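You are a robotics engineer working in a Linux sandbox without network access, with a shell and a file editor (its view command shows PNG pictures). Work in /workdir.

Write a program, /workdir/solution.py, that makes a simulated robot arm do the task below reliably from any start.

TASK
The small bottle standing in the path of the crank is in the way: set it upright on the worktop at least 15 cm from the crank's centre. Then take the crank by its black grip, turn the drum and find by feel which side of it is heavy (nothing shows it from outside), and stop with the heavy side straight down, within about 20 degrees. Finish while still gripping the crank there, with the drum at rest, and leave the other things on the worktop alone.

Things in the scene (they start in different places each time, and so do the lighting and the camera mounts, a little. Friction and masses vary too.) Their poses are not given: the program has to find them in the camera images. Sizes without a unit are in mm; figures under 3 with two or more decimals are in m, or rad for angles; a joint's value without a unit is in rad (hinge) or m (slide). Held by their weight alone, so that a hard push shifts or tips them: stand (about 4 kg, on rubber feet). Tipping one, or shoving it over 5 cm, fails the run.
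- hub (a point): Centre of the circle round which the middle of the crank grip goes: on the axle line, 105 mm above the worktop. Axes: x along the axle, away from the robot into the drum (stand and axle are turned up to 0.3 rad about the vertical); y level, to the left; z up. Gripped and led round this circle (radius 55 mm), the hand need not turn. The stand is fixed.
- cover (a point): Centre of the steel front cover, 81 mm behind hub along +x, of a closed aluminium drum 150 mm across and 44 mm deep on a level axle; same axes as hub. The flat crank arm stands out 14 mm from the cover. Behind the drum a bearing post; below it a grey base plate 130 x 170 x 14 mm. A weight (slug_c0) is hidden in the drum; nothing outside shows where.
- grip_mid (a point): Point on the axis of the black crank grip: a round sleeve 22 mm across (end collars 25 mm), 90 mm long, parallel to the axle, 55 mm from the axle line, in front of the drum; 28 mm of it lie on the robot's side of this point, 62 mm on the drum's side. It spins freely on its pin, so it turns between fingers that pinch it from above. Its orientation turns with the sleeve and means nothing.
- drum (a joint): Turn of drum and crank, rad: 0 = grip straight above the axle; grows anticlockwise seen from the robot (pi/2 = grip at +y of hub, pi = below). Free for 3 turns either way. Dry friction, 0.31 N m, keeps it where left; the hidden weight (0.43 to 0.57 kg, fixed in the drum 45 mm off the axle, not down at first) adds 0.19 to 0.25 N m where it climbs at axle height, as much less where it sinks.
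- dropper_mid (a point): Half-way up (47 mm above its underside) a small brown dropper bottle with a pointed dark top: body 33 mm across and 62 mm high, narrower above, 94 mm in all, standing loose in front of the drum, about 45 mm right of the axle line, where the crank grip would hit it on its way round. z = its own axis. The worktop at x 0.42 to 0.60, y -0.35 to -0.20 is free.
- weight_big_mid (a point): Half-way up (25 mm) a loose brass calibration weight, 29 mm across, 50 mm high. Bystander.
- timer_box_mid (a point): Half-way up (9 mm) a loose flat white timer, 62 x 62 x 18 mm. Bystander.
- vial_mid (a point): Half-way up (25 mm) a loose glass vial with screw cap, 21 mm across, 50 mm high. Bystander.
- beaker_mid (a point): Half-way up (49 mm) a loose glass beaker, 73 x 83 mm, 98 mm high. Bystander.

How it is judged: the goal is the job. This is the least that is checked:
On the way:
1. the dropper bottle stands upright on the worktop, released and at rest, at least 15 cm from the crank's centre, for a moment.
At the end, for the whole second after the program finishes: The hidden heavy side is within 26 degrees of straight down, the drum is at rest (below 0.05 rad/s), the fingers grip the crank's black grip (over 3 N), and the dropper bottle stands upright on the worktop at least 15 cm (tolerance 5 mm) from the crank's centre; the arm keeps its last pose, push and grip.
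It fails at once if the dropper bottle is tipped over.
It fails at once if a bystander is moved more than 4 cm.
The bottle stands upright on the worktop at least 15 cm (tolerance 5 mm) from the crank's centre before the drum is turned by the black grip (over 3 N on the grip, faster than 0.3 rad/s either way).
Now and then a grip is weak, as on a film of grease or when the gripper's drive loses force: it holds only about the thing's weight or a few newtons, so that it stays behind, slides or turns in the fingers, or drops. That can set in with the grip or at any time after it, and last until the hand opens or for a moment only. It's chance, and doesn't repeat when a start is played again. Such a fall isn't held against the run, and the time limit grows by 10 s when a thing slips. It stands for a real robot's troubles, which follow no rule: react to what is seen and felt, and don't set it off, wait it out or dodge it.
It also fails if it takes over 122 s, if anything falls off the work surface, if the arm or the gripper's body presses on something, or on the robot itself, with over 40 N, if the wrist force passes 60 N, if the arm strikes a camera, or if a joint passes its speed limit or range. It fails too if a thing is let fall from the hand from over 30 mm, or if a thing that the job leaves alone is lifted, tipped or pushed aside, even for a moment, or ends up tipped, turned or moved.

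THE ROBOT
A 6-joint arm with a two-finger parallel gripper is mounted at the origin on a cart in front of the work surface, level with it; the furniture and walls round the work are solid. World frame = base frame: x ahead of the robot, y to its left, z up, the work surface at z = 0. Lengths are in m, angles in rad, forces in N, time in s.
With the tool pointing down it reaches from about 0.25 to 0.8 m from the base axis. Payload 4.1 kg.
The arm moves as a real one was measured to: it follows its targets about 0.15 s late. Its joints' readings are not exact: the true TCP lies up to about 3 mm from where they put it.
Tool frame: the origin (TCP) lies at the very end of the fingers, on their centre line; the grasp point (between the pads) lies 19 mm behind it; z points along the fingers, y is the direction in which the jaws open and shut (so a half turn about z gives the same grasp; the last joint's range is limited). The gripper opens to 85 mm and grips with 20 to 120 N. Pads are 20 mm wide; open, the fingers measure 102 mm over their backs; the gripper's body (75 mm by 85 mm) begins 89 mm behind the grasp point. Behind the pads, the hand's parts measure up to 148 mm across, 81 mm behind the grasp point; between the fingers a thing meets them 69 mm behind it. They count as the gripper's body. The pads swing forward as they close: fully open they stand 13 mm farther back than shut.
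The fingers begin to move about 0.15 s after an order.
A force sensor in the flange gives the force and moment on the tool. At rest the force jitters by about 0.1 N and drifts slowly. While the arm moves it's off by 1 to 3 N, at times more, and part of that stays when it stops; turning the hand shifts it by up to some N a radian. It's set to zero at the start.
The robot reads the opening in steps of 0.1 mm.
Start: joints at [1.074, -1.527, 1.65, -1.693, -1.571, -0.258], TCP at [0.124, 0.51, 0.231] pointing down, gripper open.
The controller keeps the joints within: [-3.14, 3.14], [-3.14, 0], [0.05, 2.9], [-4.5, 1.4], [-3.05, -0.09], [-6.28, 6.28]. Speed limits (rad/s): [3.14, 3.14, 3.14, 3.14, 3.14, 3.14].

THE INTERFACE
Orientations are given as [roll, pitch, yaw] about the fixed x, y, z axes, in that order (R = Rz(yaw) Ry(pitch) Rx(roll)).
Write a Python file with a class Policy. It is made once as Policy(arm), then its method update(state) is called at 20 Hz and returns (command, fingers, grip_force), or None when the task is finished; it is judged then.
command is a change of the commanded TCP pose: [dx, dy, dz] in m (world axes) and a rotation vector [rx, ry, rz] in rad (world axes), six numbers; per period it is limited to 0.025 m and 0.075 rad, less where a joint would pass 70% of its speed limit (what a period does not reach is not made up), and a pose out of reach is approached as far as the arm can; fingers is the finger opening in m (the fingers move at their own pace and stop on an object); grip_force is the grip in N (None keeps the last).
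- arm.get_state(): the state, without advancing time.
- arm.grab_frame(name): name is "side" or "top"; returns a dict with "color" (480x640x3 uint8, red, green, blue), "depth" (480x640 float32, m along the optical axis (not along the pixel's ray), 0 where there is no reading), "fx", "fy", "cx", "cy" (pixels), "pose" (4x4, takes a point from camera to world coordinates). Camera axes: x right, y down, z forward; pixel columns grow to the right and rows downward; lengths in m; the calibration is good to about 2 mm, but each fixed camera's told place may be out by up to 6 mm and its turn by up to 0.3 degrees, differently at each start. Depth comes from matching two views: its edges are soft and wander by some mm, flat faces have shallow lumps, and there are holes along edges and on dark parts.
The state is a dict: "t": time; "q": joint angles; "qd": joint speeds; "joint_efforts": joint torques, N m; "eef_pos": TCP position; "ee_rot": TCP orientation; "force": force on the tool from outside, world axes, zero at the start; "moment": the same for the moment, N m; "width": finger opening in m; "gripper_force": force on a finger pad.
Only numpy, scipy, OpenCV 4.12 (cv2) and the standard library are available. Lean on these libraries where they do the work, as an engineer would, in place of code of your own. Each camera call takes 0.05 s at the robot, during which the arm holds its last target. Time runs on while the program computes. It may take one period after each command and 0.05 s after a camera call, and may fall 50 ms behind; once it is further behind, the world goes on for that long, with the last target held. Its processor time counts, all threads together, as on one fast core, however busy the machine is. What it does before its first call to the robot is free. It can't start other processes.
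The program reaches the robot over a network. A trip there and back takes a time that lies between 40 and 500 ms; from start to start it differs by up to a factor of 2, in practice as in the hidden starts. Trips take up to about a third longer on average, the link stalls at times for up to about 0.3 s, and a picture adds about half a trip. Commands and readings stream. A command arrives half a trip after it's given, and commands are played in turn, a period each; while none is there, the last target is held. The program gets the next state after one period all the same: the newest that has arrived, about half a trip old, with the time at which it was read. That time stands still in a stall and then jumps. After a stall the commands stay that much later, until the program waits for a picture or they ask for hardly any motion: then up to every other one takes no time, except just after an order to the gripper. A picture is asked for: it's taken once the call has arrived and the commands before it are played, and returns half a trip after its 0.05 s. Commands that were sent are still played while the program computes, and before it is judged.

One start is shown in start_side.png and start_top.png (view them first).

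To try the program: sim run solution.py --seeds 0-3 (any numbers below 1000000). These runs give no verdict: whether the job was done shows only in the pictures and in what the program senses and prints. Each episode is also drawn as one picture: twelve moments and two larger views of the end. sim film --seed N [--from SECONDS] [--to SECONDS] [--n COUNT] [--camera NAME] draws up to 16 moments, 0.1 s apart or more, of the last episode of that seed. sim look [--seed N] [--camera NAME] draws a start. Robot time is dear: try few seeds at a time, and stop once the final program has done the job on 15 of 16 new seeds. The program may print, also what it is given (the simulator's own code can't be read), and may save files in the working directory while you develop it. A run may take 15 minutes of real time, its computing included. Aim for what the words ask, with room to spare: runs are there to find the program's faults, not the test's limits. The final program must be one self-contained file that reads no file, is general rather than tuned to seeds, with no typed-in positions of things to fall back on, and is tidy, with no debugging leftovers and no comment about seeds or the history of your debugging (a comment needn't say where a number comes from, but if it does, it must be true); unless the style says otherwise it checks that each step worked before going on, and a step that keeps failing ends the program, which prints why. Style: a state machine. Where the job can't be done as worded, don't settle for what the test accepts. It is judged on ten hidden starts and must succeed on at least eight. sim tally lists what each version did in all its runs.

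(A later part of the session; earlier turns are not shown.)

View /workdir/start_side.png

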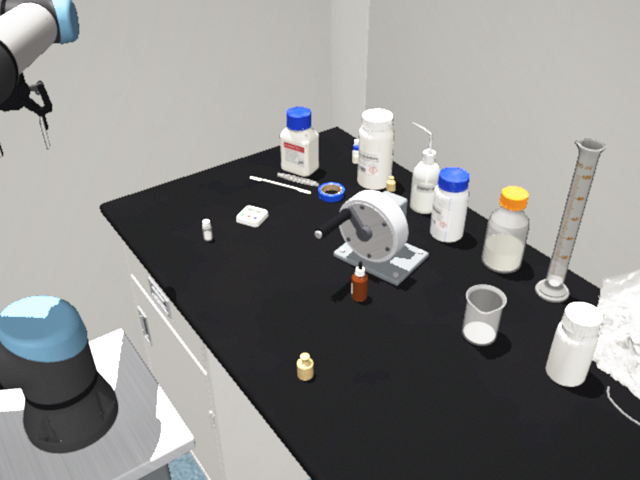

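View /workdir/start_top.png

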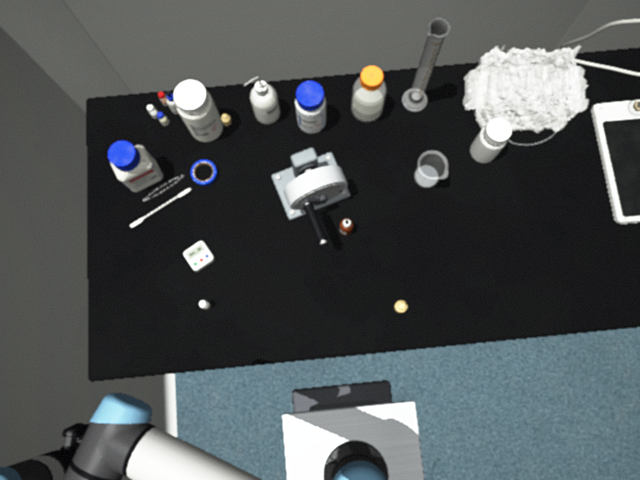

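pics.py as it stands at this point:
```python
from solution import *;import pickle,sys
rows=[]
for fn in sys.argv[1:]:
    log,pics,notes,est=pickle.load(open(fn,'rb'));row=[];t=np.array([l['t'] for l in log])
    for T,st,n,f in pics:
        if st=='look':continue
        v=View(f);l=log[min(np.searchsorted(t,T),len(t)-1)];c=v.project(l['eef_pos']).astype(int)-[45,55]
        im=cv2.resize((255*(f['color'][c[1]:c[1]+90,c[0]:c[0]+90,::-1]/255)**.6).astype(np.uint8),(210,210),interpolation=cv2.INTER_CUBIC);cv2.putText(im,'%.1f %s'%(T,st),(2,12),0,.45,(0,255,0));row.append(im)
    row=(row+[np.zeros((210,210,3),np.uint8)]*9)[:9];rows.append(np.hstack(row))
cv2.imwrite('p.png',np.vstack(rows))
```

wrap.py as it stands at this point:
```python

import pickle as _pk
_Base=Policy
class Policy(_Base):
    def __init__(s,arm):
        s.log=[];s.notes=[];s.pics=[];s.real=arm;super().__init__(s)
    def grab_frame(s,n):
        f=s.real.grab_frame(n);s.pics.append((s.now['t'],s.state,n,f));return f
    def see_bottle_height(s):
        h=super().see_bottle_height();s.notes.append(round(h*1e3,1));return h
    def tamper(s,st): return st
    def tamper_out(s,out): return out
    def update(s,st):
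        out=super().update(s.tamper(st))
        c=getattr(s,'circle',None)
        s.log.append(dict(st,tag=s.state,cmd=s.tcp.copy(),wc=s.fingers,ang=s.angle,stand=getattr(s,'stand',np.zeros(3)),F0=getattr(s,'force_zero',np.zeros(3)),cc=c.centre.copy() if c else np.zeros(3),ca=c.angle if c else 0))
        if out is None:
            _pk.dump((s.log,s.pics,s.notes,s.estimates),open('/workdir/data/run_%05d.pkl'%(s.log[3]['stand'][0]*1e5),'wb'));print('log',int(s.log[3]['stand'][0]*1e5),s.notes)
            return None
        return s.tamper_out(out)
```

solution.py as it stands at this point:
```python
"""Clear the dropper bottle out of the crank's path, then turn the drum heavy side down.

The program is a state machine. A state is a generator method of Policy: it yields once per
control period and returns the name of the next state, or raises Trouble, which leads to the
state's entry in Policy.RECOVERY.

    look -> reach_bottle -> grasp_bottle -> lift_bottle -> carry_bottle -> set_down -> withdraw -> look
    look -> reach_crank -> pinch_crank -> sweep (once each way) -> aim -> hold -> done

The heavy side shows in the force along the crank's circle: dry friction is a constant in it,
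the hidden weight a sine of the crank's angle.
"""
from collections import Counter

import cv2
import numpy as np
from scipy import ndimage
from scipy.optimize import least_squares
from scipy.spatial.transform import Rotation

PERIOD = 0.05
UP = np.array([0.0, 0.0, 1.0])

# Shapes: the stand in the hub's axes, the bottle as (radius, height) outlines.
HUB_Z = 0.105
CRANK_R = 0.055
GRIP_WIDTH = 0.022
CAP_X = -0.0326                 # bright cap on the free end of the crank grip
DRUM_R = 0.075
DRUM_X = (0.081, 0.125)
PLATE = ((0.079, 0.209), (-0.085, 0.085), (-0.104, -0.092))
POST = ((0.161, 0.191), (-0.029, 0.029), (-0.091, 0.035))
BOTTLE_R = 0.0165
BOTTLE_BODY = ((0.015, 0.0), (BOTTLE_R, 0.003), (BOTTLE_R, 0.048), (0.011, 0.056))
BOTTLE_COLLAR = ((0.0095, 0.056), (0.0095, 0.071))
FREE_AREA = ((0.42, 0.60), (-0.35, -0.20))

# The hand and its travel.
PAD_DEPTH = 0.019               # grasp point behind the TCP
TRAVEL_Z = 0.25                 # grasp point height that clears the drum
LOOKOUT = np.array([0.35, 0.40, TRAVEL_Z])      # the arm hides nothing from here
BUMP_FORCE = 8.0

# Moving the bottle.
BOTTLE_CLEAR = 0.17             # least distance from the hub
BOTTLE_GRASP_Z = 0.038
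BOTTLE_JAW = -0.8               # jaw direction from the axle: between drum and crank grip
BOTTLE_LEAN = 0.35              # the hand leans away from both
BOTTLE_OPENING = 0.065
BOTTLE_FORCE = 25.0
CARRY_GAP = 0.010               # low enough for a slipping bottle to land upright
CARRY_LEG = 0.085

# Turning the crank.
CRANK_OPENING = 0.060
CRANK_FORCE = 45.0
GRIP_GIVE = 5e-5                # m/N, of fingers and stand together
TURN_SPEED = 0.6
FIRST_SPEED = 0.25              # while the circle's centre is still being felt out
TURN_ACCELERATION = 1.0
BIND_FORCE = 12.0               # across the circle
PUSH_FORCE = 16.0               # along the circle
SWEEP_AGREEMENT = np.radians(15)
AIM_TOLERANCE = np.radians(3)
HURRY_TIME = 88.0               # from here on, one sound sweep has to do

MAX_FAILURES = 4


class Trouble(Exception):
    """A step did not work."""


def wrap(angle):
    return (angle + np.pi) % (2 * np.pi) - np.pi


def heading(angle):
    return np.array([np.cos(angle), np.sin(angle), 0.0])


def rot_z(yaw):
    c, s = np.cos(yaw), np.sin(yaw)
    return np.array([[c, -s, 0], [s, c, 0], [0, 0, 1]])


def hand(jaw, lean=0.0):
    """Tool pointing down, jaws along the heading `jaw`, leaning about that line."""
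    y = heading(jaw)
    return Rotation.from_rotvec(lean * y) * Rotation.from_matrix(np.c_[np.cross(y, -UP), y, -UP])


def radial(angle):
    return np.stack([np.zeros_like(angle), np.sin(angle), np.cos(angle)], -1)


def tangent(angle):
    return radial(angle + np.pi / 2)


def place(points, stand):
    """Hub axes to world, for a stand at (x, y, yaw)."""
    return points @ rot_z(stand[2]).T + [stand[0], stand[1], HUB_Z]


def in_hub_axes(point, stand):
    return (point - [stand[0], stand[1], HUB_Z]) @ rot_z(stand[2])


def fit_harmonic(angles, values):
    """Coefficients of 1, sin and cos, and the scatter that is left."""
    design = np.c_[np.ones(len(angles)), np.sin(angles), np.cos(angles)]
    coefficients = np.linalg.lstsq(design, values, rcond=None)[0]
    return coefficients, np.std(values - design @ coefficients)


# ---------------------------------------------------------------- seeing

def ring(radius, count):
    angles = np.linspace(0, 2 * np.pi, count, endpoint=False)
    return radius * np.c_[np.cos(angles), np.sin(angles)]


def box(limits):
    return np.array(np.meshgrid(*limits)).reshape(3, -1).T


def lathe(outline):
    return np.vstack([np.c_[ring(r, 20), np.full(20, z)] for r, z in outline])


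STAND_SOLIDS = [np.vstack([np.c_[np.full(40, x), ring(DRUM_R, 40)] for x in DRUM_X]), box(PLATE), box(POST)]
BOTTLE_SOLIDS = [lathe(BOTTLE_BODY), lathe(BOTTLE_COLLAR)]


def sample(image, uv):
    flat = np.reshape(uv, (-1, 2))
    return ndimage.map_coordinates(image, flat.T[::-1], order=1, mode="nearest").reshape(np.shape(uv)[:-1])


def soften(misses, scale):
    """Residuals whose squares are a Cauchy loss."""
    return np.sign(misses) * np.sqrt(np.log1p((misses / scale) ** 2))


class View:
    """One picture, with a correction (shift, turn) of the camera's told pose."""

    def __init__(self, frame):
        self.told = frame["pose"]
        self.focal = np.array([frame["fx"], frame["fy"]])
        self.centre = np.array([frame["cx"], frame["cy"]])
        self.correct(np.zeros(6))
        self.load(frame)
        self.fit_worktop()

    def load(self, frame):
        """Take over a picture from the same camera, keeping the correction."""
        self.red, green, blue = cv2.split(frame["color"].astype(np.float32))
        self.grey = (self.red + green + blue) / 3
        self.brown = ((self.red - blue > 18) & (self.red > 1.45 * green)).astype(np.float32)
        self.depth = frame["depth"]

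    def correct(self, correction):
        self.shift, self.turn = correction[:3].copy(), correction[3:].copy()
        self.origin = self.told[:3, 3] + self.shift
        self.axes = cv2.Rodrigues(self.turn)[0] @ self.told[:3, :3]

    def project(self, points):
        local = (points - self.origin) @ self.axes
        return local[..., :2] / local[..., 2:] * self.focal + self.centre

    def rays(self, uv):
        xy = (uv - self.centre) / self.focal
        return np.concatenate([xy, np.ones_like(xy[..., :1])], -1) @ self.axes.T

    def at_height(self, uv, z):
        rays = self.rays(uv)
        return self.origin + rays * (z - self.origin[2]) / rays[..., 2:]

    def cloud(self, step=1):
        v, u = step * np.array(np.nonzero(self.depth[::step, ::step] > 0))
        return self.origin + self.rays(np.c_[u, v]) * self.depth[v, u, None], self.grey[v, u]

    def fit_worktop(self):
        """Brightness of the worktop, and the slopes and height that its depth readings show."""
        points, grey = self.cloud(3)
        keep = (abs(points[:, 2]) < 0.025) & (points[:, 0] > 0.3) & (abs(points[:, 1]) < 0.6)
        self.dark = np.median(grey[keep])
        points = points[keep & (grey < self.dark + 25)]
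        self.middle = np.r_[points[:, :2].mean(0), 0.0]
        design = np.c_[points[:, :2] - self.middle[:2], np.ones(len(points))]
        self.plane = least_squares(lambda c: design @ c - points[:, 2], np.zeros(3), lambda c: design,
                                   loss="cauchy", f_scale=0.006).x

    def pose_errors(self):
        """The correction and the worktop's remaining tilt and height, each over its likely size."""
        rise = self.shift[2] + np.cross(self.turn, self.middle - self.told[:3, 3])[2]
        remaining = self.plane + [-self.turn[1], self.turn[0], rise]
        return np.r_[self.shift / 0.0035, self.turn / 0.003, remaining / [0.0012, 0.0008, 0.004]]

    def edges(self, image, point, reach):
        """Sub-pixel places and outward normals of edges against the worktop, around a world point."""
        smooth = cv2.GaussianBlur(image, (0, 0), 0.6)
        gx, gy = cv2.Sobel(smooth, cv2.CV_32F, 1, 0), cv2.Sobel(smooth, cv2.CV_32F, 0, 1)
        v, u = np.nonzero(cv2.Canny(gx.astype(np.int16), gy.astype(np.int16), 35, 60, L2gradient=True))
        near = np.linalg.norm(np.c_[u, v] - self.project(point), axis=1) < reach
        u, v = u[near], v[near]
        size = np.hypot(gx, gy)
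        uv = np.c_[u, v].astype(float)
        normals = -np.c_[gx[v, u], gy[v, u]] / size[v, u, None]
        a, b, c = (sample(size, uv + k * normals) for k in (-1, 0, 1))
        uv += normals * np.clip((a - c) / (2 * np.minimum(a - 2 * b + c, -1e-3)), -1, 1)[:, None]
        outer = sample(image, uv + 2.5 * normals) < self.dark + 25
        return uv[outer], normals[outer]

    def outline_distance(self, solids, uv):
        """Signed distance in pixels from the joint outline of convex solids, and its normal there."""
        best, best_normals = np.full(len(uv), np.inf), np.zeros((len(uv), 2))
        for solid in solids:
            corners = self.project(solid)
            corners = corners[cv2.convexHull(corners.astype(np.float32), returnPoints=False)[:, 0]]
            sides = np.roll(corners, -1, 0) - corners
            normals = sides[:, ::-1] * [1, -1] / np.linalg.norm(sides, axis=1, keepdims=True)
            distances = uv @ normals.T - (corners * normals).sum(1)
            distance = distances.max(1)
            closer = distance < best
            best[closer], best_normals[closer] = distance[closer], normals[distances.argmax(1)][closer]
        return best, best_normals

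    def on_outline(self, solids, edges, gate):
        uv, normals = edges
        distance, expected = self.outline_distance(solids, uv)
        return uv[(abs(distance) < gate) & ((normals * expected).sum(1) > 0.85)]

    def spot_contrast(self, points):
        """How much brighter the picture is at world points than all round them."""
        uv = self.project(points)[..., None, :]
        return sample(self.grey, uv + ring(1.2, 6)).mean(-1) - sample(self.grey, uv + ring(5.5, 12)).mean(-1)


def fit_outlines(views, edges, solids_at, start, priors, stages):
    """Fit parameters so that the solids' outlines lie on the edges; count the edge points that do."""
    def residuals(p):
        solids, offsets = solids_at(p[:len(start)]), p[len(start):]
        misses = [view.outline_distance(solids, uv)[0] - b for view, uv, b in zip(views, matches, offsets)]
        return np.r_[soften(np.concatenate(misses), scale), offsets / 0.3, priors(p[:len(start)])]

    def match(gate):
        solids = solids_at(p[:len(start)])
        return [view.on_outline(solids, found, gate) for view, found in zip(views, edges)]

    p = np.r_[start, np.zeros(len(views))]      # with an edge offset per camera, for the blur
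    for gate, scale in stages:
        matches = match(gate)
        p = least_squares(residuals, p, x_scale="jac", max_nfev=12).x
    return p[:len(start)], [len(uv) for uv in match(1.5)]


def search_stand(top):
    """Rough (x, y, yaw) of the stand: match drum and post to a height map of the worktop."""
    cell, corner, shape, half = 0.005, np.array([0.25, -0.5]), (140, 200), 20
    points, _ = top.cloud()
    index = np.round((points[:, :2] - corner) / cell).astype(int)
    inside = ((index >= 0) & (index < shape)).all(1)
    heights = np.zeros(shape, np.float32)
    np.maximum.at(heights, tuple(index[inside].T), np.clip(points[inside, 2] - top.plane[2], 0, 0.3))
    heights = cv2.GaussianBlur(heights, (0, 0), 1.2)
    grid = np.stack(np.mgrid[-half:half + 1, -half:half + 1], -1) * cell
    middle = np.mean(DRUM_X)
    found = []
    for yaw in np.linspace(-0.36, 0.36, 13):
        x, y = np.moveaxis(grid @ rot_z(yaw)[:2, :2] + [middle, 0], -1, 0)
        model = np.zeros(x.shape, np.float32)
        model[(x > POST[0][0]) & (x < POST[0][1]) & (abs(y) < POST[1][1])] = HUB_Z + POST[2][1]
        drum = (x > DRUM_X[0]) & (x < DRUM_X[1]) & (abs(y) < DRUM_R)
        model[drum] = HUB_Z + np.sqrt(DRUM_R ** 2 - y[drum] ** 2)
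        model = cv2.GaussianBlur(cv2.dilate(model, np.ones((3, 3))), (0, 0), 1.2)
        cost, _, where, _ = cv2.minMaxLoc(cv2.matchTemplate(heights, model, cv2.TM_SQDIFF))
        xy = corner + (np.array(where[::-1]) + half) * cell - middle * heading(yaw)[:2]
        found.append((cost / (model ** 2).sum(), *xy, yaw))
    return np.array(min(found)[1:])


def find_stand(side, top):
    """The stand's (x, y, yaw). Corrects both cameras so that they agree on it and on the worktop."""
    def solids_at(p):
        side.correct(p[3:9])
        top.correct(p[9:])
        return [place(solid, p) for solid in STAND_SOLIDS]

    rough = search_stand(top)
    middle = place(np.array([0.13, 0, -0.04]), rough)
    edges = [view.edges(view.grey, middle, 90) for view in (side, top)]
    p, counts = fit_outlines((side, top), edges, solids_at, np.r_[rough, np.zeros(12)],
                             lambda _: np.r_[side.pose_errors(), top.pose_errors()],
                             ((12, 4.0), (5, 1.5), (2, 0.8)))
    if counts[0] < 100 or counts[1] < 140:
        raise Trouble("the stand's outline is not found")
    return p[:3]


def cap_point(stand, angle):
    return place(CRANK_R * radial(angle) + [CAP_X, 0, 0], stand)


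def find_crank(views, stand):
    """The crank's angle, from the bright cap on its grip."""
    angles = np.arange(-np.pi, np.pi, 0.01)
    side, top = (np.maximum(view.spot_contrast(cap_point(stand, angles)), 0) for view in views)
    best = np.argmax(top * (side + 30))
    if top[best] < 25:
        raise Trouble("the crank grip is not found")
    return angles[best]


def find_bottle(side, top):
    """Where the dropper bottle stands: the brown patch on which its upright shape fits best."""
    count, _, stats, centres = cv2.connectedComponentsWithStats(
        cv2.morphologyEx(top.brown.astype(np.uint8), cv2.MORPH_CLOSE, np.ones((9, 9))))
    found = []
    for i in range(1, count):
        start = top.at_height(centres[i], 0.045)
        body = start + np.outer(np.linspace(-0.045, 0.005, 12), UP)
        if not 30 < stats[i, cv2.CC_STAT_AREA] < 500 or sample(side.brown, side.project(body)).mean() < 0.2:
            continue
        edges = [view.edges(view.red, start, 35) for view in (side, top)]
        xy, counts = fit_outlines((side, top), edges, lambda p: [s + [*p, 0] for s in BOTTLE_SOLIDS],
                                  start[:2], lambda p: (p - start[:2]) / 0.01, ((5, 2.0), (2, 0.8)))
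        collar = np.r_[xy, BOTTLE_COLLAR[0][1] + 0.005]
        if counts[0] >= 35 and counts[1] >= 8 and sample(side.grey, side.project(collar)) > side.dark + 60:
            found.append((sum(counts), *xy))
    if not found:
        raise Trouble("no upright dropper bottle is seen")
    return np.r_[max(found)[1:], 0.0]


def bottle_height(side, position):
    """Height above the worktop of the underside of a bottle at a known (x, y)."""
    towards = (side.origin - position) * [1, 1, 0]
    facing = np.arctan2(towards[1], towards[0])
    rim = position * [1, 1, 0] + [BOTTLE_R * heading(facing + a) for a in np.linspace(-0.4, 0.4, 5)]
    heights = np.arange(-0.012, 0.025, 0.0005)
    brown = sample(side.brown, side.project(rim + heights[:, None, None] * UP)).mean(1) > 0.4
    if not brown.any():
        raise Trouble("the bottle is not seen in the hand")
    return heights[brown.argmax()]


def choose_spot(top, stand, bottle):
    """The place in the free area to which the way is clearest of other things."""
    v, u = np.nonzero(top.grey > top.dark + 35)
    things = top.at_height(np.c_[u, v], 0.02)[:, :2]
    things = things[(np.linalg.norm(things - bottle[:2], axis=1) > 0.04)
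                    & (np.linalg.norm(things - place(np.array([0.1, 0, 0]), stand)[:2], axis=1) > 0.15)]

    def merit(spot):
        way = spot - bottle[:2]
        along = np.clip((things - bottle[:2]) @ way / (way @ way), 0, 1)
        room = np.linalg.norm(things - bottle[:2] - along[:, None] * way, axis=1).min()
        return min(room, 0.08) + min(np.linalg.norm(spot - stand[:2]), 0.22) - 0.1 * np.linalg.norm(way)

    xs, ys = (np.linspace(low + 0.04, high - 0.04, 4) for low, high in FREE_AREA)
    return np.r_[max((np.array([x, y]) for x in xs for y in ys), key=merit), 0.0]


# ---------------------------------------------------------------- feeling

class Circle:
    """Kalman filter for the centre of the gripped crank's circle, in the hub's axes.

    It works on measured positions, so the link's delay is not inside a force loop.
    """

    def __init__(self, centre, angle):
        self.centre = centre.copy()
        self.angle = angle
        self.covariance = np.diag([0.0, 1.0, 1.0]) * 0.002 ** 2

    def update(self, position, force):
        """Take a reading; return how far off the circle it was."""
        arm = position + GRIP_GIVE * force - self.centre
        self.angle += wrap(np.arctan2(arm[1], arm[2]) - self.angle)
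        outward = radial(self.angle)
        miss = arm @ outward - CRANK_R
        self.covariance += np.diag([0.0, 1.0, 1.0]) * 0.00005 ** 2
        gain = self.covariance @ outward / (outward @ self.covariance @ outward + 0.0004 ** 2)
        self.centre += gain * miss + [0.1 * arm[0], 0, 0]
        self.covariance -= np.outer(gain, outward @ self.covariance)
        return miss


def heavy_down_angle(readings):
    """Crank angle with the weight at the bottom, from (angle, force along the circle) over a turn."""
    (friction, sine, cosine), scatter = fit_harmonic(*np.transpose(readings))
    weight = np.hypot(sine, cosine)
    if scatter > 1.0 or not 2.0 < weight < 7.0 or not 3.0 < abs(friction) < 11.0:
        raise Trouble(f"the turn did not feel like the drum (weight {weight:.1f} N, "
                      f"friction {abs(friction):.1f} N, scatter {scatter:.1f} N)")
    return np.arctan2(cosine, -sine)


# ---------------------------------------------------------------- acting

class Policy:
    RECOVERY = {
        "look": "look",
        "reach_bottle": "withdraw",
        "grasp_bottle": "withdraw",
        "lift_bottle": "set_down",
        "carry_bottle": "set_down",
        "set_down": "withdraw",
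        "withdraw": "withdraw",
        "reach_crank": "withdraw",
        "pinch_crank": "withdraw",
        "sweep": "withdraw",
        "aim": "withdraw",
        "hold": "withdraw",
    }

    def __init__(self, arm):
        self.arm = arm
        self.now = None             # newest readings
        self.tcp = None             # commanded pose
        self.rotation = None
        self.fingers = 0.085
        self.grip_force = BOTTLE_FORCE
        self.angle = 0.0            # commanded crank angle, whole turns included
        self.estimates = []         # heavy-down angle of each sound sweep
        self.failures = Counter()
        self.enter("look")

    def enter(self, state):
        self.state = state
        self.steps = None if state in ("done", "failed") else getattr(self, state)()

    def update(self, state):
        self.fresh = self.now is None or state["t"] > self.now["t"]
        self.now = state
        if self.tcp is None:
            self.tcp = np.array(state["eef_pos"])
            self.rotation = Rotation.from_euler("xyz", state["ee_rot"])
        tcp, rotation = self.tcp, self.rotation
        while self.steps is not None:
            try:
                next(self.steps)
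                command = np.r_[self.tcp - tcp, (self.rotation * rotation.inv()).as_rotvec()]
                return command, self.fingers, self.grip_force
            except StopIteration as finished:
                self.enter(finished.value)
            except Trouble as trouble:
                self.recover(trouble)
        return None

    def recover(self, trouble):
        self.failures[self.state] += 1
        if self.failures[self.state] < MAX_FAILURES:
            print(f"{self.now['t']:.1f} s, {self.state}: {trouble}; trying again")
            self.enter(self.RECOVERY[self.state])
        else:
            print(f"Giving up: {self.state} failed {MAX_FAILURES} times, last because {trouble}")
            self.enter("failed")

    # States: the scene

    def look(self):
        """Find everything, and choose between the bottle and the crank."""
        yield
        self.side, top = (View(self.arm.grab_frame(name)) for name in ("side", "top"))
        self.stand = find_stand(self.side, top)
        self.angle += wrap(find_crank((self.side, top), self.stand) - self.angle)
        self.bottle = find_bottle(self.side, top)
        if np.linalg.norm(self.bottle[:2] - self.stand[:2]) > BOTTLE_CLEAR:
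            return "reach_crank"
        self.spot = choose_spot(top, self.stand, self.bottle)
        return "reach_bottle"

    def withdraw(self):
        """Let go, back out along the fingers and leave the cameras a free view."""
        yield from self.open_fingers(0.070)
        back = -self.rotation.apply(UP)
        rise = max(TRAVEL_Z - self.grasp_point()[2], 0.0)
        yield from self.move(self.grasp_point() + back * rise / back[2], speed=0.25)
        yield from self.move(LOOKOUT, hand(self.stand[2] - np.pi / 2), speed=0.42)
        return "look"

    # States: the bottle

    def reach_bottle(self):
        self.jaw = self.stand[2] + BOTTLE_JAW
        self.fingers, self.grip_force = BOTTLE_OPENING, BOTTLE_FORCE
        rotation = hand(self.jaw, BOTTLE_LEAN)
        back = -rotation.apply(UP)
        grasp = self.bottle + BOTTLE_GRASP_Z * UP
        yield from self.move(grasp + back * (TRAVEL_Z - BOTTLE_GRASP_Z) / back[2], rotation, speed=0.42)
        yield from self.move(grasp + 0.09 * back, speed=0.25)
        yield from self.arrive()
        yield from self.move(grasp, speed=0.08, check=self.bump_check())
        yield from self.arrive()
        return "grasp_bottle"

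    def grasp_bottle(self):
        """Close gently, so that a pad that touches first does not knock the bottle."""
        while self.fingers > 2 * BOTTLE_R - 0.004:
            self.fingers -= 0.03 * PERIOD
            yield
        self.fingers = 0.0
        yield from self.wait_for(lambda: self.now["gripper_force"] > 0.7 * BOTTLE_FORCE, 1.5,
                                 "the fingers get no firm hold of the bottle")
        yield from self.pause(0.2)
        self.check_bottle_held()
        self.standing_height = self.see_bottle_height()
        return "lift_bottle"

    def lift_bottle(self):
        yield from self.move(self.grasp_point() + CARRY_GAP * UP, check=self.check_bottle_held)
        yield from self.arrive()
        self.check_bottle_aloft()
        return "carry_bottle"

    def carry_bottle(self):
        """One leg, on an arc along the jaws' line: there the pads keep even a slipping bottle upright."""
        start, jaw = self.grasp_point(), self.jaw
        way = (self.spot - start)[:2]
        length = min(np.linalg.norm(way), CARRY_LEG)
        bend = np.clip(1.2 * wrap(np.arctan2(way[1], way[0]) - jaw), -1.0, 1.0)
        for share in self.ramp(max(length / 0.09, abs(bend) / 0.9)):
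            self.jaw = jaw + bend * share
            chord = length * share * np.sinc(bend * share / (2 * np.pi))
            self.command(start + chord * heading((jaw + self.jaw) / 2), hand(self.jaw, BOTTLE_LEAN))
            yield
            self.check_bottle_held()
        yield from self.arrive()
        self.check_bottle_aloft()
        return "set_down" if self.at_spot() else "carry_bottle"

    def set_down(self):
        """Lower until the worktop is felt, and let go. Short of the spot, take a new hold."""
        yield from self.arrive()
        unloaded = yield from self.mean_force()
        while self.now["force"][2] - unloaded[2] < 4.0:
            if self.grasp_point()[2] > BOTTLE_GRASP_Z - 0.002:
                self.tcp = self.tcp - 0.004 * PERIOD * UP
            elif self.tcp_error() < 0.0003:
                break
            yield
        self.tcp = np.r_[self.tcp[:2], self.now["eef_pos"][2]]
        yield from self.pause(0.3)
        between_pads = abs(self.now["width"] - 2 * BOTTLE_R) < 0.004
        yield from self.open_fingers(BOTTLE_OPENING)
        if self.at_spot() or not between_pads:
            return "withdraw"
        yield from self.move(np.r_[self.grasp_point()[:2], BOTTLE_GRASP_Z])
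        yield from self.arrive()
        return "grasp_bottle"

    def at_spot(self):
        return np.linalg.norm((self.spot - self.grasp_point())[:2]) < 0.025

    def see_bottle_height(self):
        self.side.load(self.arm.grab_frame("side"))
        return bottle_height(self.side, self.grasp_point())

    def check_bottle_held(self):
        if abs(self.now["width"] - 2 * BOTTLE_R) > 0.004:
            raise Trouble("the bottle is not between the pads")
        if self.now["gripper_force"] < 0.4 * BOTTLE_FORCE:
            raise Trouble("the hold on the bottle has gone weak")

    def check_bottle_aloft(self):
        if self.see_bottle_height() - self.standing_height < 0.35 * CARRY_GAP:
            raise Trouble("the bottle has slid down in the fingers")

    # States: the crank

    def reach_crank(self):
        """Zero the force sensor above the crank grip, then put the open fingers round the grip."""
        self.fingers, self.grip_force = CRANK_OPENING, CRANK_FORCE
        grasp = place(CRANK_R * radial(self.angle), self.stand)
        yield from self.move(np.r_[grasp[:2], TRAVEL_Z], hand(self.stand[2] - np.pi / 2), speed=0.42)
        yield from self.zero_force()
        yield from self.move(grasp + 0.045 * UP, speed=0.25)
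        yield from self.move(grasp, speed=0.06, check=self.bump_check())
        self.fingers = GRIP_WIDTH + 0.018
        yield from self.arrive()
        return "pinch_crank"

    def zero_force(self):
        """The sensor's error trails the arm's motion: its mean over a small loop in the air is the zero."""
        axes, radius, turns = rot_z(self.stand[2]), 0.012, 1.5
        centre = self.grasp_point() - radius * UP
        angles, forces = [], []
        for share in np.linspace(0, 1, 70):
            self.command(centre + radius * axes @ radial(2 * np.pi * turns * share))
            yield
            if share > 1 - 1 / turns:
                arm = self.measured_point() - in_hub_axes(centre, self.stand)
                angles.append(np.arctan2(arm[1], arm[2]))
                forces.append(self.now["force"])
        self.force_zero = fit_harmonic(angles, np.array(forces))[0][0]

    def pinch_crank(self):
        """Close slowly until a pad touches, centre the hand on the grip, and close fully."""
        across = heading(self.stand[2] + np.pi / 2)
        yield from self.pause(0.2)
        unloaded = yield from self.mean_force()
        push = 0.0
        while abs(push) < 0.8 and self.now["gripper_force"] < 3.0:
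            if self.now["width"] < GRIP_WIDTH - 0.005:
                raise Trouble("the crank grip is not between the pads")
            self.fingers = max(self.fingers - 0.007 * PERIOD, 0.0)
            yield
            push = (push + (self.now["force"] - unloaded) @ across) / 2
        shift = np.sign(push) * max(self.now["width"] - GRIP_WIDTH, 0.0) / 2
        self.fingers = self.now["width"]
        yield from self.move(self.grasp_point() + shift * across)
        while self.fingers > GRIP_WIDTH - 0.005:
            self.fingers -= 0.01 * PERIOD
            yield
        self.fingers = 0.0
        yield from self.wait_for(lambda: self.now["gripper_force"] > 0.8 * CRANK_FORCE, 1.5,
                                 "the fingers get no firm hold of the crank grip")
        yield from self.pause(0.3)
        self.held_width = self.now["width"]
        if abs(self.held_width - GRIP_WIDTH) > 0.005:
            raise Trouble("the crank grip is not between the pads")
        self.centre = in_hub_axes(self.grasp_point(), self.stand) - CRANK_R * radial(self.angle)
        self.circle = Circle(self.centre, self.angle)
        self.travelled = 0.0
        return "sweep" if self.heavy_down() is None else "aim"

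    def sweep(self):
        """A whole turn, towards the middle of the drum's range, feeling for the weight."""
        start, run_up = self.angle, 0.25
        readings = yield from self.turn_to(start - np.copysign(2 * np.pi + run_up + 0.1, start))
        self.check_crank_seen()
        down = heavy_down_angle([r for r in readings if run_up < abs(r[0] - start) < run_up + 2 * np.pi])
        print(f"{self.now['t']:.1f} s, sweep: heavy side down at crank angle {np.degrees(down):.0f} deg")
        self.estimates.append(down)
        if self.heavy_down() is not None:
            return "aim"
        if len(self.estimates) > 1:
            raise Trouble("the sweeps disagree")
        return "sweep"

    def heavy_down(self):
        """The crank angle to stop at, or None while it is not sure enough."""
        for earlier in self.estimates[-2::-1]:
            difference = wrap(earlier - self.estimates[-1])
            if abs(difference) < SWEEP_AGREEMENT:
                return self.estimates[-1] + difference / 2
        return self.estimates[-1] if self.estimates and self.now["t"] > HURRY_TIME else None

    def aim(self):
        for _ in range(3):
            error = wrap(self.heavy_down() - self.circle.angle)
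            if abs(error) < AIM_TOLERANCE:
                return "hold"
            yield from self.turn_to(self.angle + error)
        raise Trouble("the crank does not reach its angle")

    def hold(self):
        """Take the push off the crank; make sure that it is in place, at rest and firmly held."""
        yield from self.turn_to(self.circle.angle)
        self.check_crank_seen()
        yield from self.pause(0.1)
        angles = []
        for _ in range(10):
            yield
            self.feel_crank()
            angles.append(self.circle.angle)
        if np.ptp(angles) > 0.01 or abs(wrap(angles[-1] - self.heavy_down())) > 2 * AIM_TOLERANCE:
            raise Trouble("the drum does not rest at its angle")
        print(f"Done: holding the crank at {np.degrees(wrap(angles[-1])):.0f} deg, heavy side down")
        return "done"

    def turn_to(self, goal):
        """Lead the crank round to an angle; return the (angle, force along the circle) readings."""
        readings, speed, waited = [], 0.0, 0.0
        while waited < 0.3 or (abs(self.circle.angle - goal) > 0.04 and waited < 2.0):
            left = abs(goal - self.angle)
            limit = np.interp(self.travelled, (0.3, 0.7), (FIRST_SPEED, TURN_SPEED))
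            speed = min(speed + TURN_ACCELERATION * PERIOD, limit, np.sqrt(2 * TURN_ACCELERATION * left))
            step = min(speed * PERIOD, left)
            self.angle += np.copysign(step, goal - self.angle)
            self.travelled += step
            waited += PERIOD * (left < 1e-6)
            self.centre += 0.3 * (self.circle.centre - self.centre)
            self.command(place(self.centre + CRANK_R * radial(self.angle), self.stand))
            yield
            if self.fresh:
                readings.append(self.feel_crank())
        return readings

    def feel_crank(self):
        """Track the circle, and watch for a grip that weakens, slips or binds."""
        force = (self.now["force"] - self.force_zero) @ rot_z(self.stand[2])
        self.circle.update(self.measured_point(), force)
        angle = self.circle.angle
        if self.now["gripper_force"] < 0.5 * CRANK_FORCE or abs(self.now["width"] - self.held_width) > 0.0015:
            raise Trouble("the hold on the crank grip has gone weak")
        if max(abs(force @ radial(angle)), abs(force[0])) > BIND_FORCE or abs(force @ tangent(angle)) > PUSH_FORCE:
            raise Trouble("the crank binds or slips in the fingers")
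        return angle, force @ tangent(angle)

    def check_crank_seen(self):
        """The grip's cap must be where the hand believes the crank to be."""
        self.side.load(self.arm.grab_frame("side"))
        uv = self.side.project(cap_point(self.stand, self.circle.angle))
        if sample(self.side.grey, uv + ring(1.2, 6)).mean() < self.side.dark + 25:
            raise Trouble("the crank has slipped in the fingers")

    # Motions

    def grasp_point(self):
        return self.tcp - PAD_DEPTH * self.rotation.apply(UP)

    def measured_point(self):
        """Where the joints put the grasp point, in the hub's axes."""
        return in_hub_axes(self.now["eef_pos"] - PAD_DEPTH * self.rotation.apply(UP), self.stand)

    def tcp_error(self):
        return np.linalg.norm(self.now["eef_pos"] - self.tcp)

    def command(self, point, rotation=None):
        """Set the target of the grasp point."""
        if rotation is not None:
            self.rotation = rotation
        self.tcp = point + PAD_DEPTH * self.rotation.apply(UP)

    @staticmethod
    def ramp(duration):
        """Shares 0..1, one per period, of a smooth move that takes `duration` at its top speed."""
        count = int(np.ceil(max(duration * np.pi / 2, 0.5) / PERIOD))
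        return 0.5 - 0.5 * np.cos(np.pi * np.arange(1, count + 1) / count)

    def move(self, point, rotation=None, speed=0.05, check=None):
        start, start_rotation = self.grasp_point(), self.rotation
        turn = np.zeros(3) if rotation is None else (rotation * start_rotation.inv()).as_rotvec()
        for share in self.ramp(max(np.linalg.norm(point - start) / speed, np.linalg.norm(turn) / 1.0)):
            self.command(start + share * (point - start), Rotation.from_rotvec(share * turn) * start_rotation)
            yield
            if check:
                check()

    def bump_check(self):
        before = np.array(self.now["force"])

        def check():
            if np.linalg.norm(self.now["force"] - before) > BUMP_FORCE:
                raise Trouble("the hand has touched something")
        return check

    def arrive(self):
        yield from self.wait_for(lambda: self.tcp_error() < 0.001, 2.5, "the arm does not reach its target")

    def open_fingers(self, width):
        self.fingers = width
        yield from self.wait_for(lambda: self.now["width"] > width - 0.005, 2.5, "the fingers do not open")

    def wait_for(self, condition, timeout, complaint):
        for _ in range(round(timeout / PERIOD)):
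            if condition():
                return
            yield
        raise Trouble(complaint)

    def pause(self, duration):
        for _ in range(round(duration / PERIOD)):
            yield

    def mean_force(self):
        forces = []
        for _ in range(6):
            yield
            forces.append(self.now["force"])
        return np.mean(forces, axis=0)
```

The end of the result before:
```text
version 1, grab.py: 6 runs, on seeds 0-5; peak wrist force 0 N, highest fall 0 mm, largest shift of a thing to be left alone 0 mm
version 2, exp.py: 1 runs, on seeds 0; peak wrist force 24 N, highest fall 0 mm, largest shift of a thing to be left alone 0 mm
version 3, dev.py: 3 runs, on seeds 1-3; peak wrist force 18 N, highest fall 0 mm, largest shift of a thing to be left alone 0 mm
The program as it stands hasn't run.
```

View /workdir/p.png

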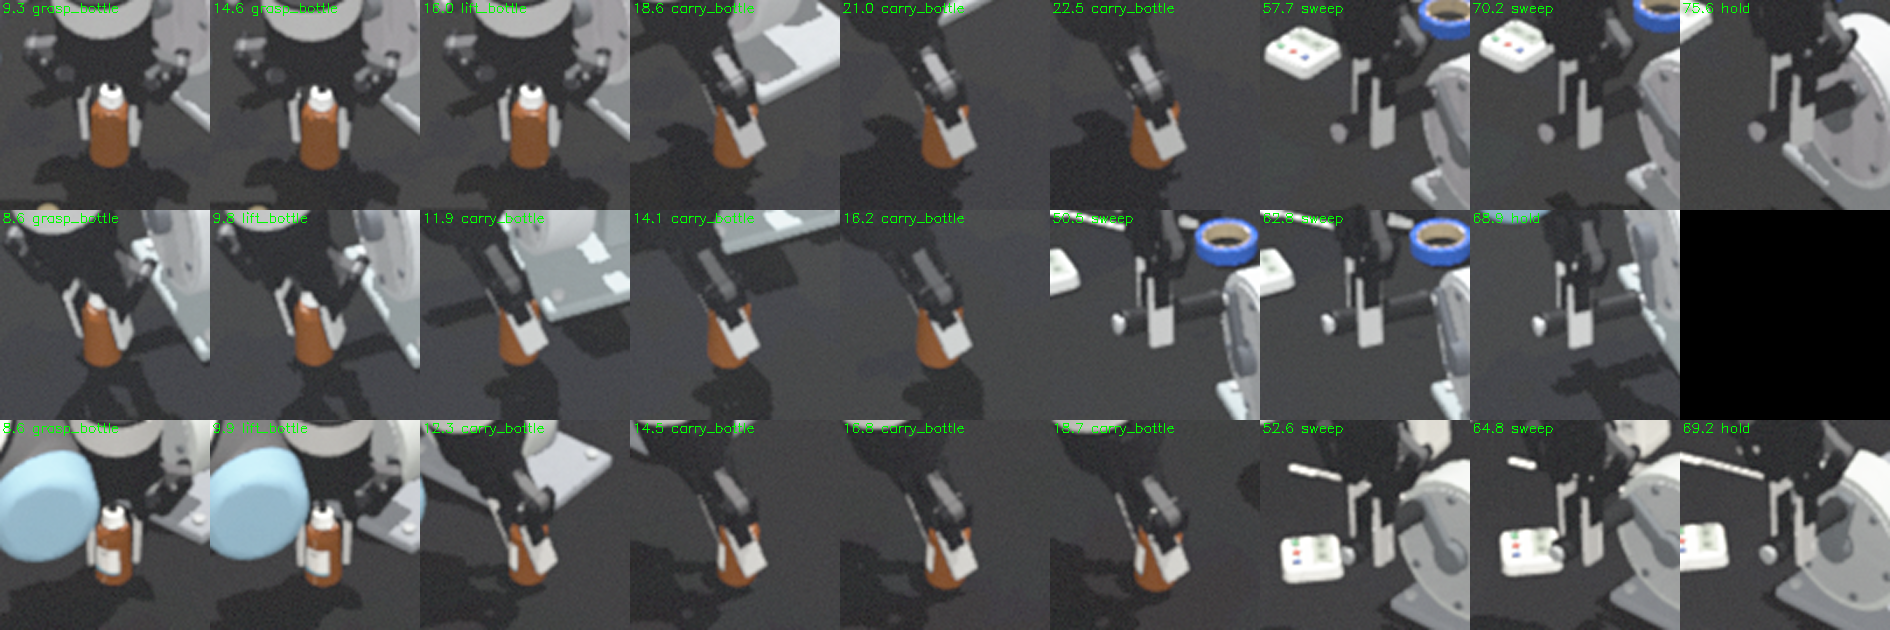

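```bash
cd /workdir; python3 - <<'E'
s=open('solution.py').read()
def rep(a,b):
    global s
    assert s.count(a)==1,a
    s=s.replace(a,b)
rep('''"""Height above the worktop of the underside of a bottle at a known (x, y)."""''','''"""Height above the worktop of the underside of a bottle at a known (x, y); None if it is hidden."""''')
rep('''    if not brown.any():
        raise Trouble("the bottle is not seen in the hand")
    return heights[brown.argmax()]''','''    return heights[brown.argmax()] if brown.any() else None''')
rep('''        self.standing_height = self.see_bottle_height()
''','''        self.standing_height = np.clip(self.see_bottle_height() or 0.0, -0.003, 0.003)
''')
rep('''        if self.see_bottle_height() - self.standing_height < 0.35 * CARRY_GAP:
''','''        """Where the wrist hides the bottle, the pads' reading has to do until the next leg."""
        height = self.see_bottle_height()
        if height is not None and height - self.standing_height < 0.35 * CARRY_GAP:
''')
rep('"grasp_bottle": "withdraw"','"grasp_bottle": "set_down"')
rep('''        while self.now["force"][2] - unloaded[2] < 4.0:
            if self.grasp_point()[2] > BOTTLE_GRASP_Z - 0.002:
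                self.tcp = self.tcp - 0.004 * PERIOD * UP
            elif self.tcp_error() < 0.0003:
                break
            yield
''','''        while self.now["force"][2] - unloaded[2] < 4.0:
            if self.grasp_point()[2] > BOTTLE_GRASP_Z - 0.002:
                self.tcp = self.tcp - 0.004 * PERIOD * UP
            else:
                yield from self.arrive()
                break
            yield
''')
rep('''            if self.now["width"] < GRIP_WIDTH - 0.005:
                raise Trouble("the crank grip is not between the pads")
            self.fingers = max(self.fingers - 0.007 * PERIOD, 0.0)
''','''            if self.fingers < GRIP_WIDTH / 2:
                raise Trouble("the pads do not feel the crank grip")
            self.fingers -= 0.007 * PERIOD
''')
rep('''        """Take a reading; return how far off the circle it was."""
''','')
rep('''        self.covariance -= np.outer(gain, outward @ self.covariance)
        return miss
''','''        self.covariance -= np.outer(gain, outward @ self.covariance)
''')
rep('''        yield from self.turn_to(self.circle.angle)
        self.check_crank_seen()
        yield from self.pause(0.1)
        angles = []
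        for _ in range(10):
            yield
            self.feel_crank()
            angles.append(self.circle.angle)
        if np.ptp(angles) > 0.01 or abs(wrap(angles[-1] - self.heavy_down())) > 2 * AIM_TOLERANCE:
            raise Trouble("the drum does not rest at its angle")
        print(f"Done: holding the crank at {np.degrees(wrap(angles[-1])):.0f} deg, heavy side down")
        return "done"
''','''        yield from self.come_to_rest()
        yield from self.turn_to(self.circle.angle)
        self.check_crank_seen()
        yield from self.come_to_rest()
        if abs(wrap(self.circle.angle - self.heavy_down())) > 2 * AIM_TOLERANCE:
            raise Trouble("the drum does not rest at its angle")
        print(f"Done: holding the crank at {np.degrees(wrap(self.circle.angle)):.0f} deg, heavy side down")
        return "done"

    def come_to_rest(self):
        angles = []
        for _ in range(round(3.0 / PERIOD)):
            yield
            if self.fresh:
                angles.append(self.feel_crank()[0])
                if len(angles) >= 10 and np.ptp(angles[-10:]) < 0.004:
                    return
        raise Trouble("the drum does not come to rest")
''')
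rep('''BIND_FORCE = 12.0               # across the circle
PUSH_FORCE = 16.0               # along the circle
''','''FORCE_LIMITS = (13.0, 10.0, 16.0)       # along the axle, across the circle, along the circle
''')
rep('''        if max(abs(force @ radial(angle)), abs(force[0])) > BIND_FORCE or abs(force @ tangent(angle)) > PUSH_FORCE:
''','''        if (np.abs([force[0], force @ radial(angle), force @ tangent(angle)]) > FORCE_LIMITS).any():
''')
rep('''        self.now = None             # newest readings
        self.tcp = None             # commanded pose
        self.rotation = None
        self.fingers = 0.085
        self.grip_force = BOTTLE_FORCE
        self.angle = 0.0            # commanded crank angle, whole turns included
        self.estimates = []         # heavy-down angle of each sound sweep
        self.failures = Counter()
''','''        self.failures = Counter()
        self.now = None             # newest readings
        self.fresh = True           # they are newer than those of the period before
        self.tcp = None             # commanded pose and grip
        self.rotation = None
        self.fingers = 0.085
        self.grip_force = BOTTLE_FORCE

        self.side = None            # side camera, corrected
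        self.stand = None           # x and y of the hub, yaw of the axle
        self.bottle = None
        self.spot = None            # where the bottle is to go
        self.jaw = 0.0              # heading of the jaws that hold it
        self.standing_height = 0.0  # what bottle_height reads while it stands

        self.force_zero = None
        self.held_width = None
        self.circle = None
        self.centre = None          # commanded centre of the crank's circle, in the hub's axes
        self.angle = 0.0            # commanded crank angle, whole turns included
        self.travelled = 0.0        # angle covered since the pinch
        self.estimates = []         # heavy-down angle of each sound sweep
''')
open('solution.py','w').write(s)
E
sed -i "s/s.notes.append(round(h\*1e3,1))/s.notes.append(None if h is None else round(float(h)*1e3,1))/; s/c=getattr(s,'circle',None)/c=s.circle/; s/stand=getattr(s,'stand',np.zeros(3)),F0=getattr(s,'force_zero',np.zeros(3))/stand=np.zeros(3) if s.stand is None else s.stand,F0=np.zeros(3) if s.force_zero is None else s.force_zero/" wrap.py
cat > inject.py <<'E'

_Log=Policy
class Policy(_Log):
    """Loosens the fingers but hides that from the program, like grease."""
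    loose=None;used=();n=0;last=None
    def tamper(s,st):
        s.n=s.n+1 if s.state==s.last else 0;s.last=s.state
        for key,state,n,w in PLAN:
            if key not in s.used and s.state==state and s.n==n:
                s.used+=(key,);s.loose=(w,st['width'],st['gripper_force']);print('loosen',st['t'],s.angle)
        if s.loose and s.fingers>.04:s.loose=None
        return dict(st,width=s.loose[1],gripper_force=s.loose[2]) if s.loose else st
    def tamper_out(s,out):
        return (out[0],s.loose[0],out[2]) if s.loose and s.fingers<.04 else out
E
(cat solution.py wrap.py inject.py; echo "PLAN=[(0,'carry_bottle',12,.0335),(1,'sweep',110,.0225)]") > dev.py;  sim run dev.py --seeds 4
(cat solution.py wrap.py inject.py; echo "PLAN=[(0,'carry_bottle',55,.0335),(1,'sweep',330,.0225),(2,'aim',5,.0225)]") > dev2.py;  sim run dev2.py --seeds 5; python3 ev.py $(ls -t data/run* | head -2)
```

```text
seed 4: ran (100.36 s, 0.78 s of it while the program computed)
  peaks (forces smoothed over 0.04 s; joint_speed as a share of its limit): {'wrist_N': 14.23, 'joint_speed': 0.39}
  printed:
    loosen 10.6583 1.2784073464101127
    11.8 s, carry_bottle: the bottle has slid down in the fingers; trying again
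    loosen 51.8333 -1.3580741459767507
    53.1 s, sweep: the crank binds or slips in the fingers; trying again
    82.0 s, sweep: heavy side down at crank angle -135 deg
    94.2 s, sweep: heavy side down at crank angle -137 deg
    Done: holding the crank at -136 deg, heavy side down
    log 57343 [-1.0, 8.0, -1.0, -1.0, 8.5, 9.5, 10.5, 10.0]
seed 4 drawn, picture: /workdir/pics/film_11_4.png
1 run
seed 5: ran (123.11 s, 1.32 s of it while the program computed)
  peaks (forces smoothed over 0.04 s; joint_speed as a share of its limit): {'wrist_N': 13.05, 'joint_speed': 0.4}
  printed:
    loosen 13.1667 0.5484073464101282
    14.0 s, carry_bottle: the bottle has slid down in the fingers; trying again
    60.2 s, sweep: heavy side down at crank angle 114 deg
    loosen 64.2583 -4.019777960769442
    67.7 s, sweep: the crank binds or slips in the fingers; trying again
    96.6 s, sweep: heavy side down at crank angle 116 deg
    loosen 97.2583 4.199092653589776
    102.5 s, hold: the crank has slipped in the fingers; trying again
    Done: holding the crank at 116 deg, heavy side down
    log 55796 [-0.5, 8.5, 6.0, -3.0, -3.0, 7.0, 7.0, 7.5]
seed 5 drawn, picture: /workdir/pics/film_12_5.png
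1 run
55796 done T 122 start 0.55 est [113.91 115.78] torque-down 113.4 err 2.4 fric 5.7 amp 4.1 max Fx Fr Ft [ 5.33  9.93 10.74] centre [-0.    1.15  0.05] gf 45 [-0.5, 8.5, 6.0, -3.0, -3.0, 7.0, 7.0, 7.5]
57343 done T 99 start 1.28 est [-135.22 -136.59] torque-down -136.1 err 0.4 fric 5.7 amp 4.4 max Fx Fr Ft [ 5.05  7.83 11.13] centre [0.04 1.56 1.  ] gf 45 [-1.0, 8.0, -1.0, -1.0, 8.5, 9.5, 10.5, 10.0]
```

View /workdir/v0.png

```bash
cd /workdir; sed -i 's/\*9)\[:9\]/*12)[:12]/; s/(210,210/(160,160/g' pics.py; python3 pics.py data/run_55796.pkl data/run_57343.pkl; sim tally
```

View /workdir/p.png

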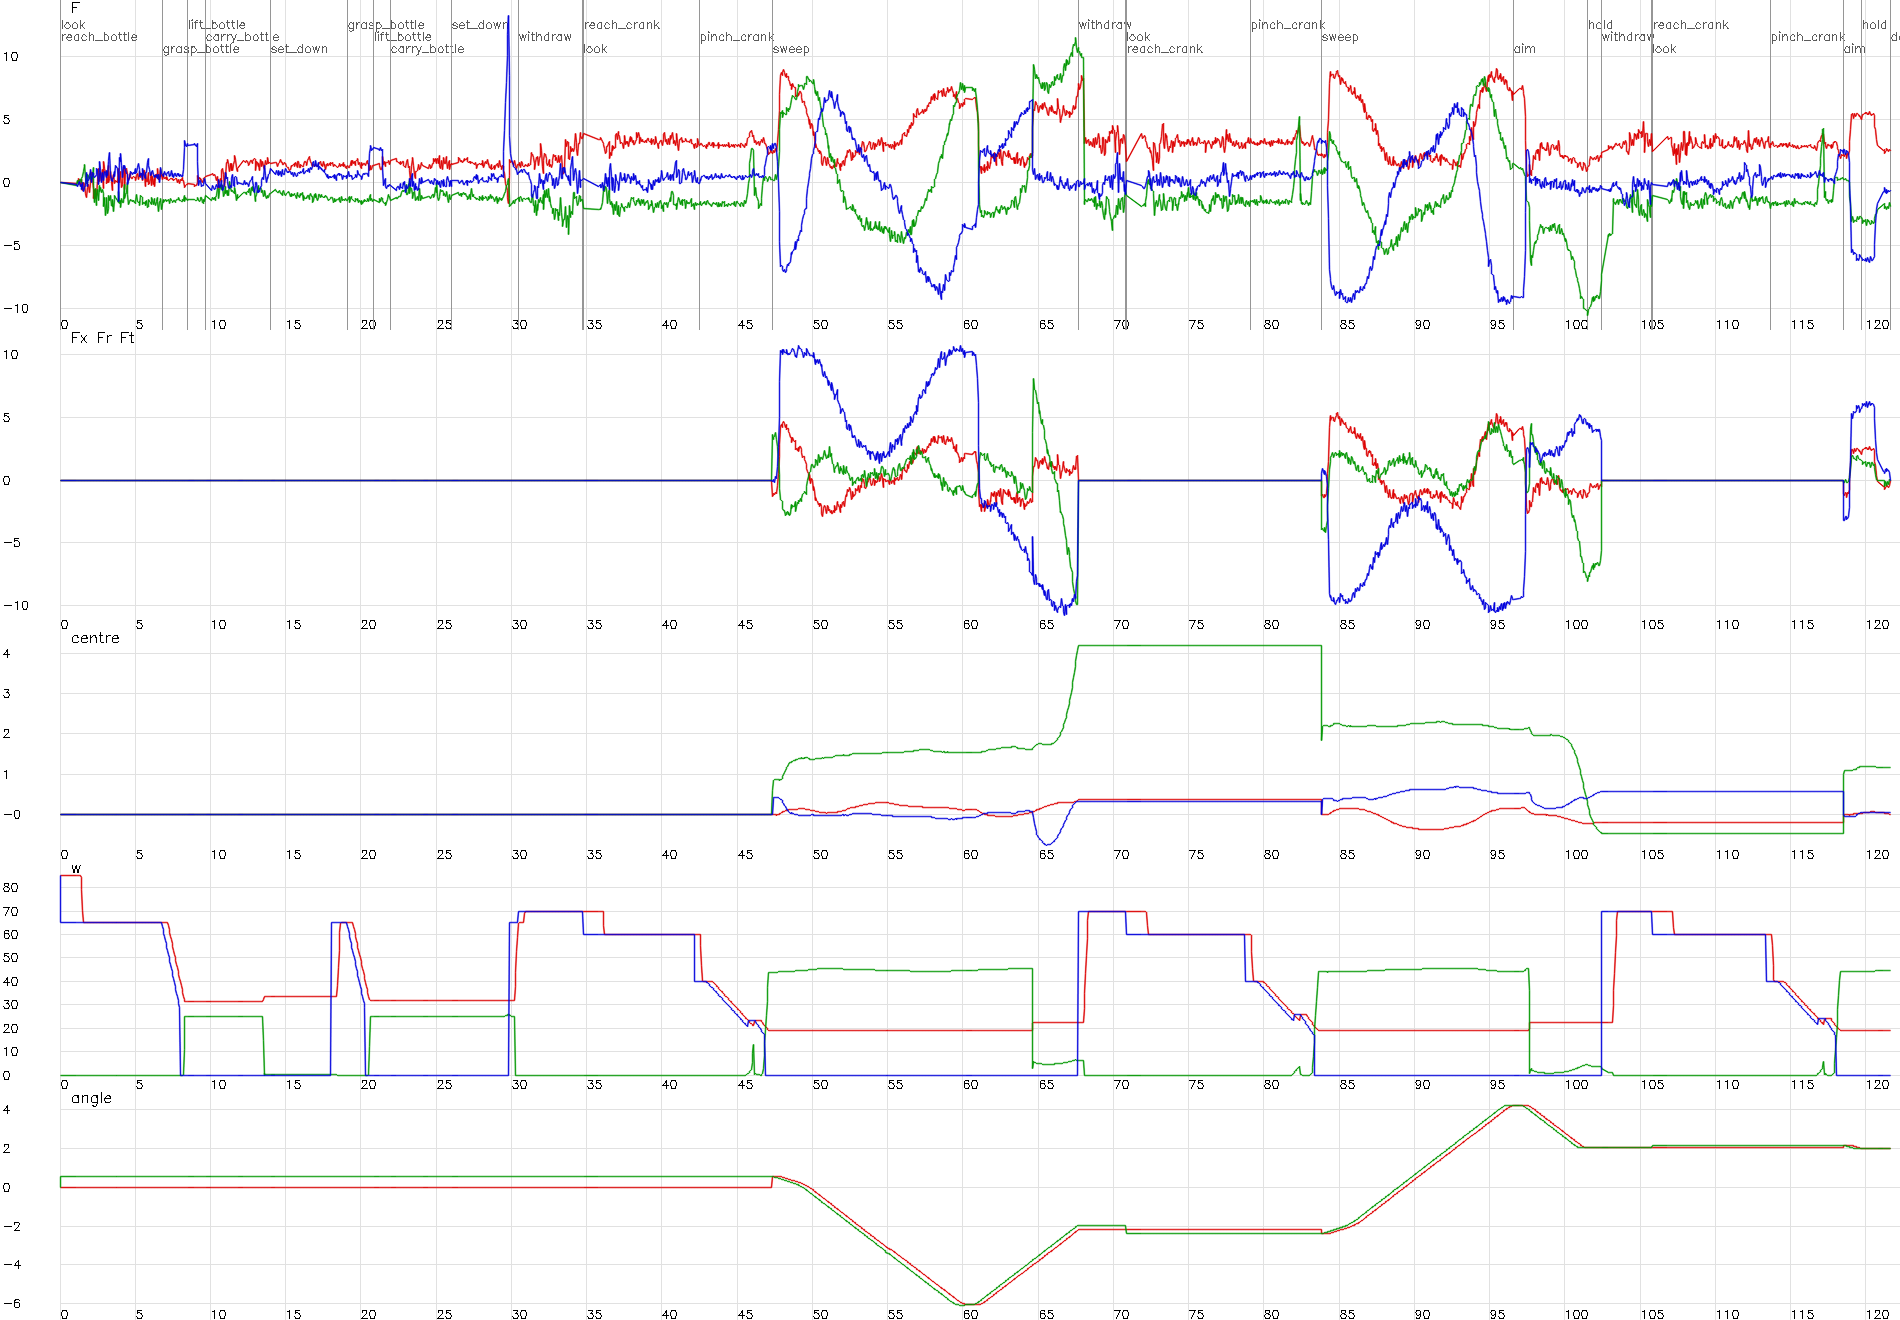

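```text
version 1, grab.py: 6 runs, on seeds 0-5; peak wrist force 0 N, highest fall 0 mm, largest shift of a thing to be left alone 0 mm
version 2, exp.py: 1 runs, on seeds 0; peak wrist force 24 N, highest fall 0 mm, largest shift of a thing to be left alone 0 mm
version 3, dev.py: 3 runs, on seeds 1-3; peak wrist force 18 N, highest fall 0 mm, largest shift of a thing to be left alone 0 mm
version 4, dev.py: 1 runs, on seeds 4; peak wrist force 14 N, highest fall 2 mm, largest shift of a thing to be left alone 0 mm
version 5, dev2.py: 1 runs, on seeds 5; peak wrist force 13 N, highest fall 5 mm, largest shift of a thing to be left alone 0 mm
The program as it stands hasn't run.
```

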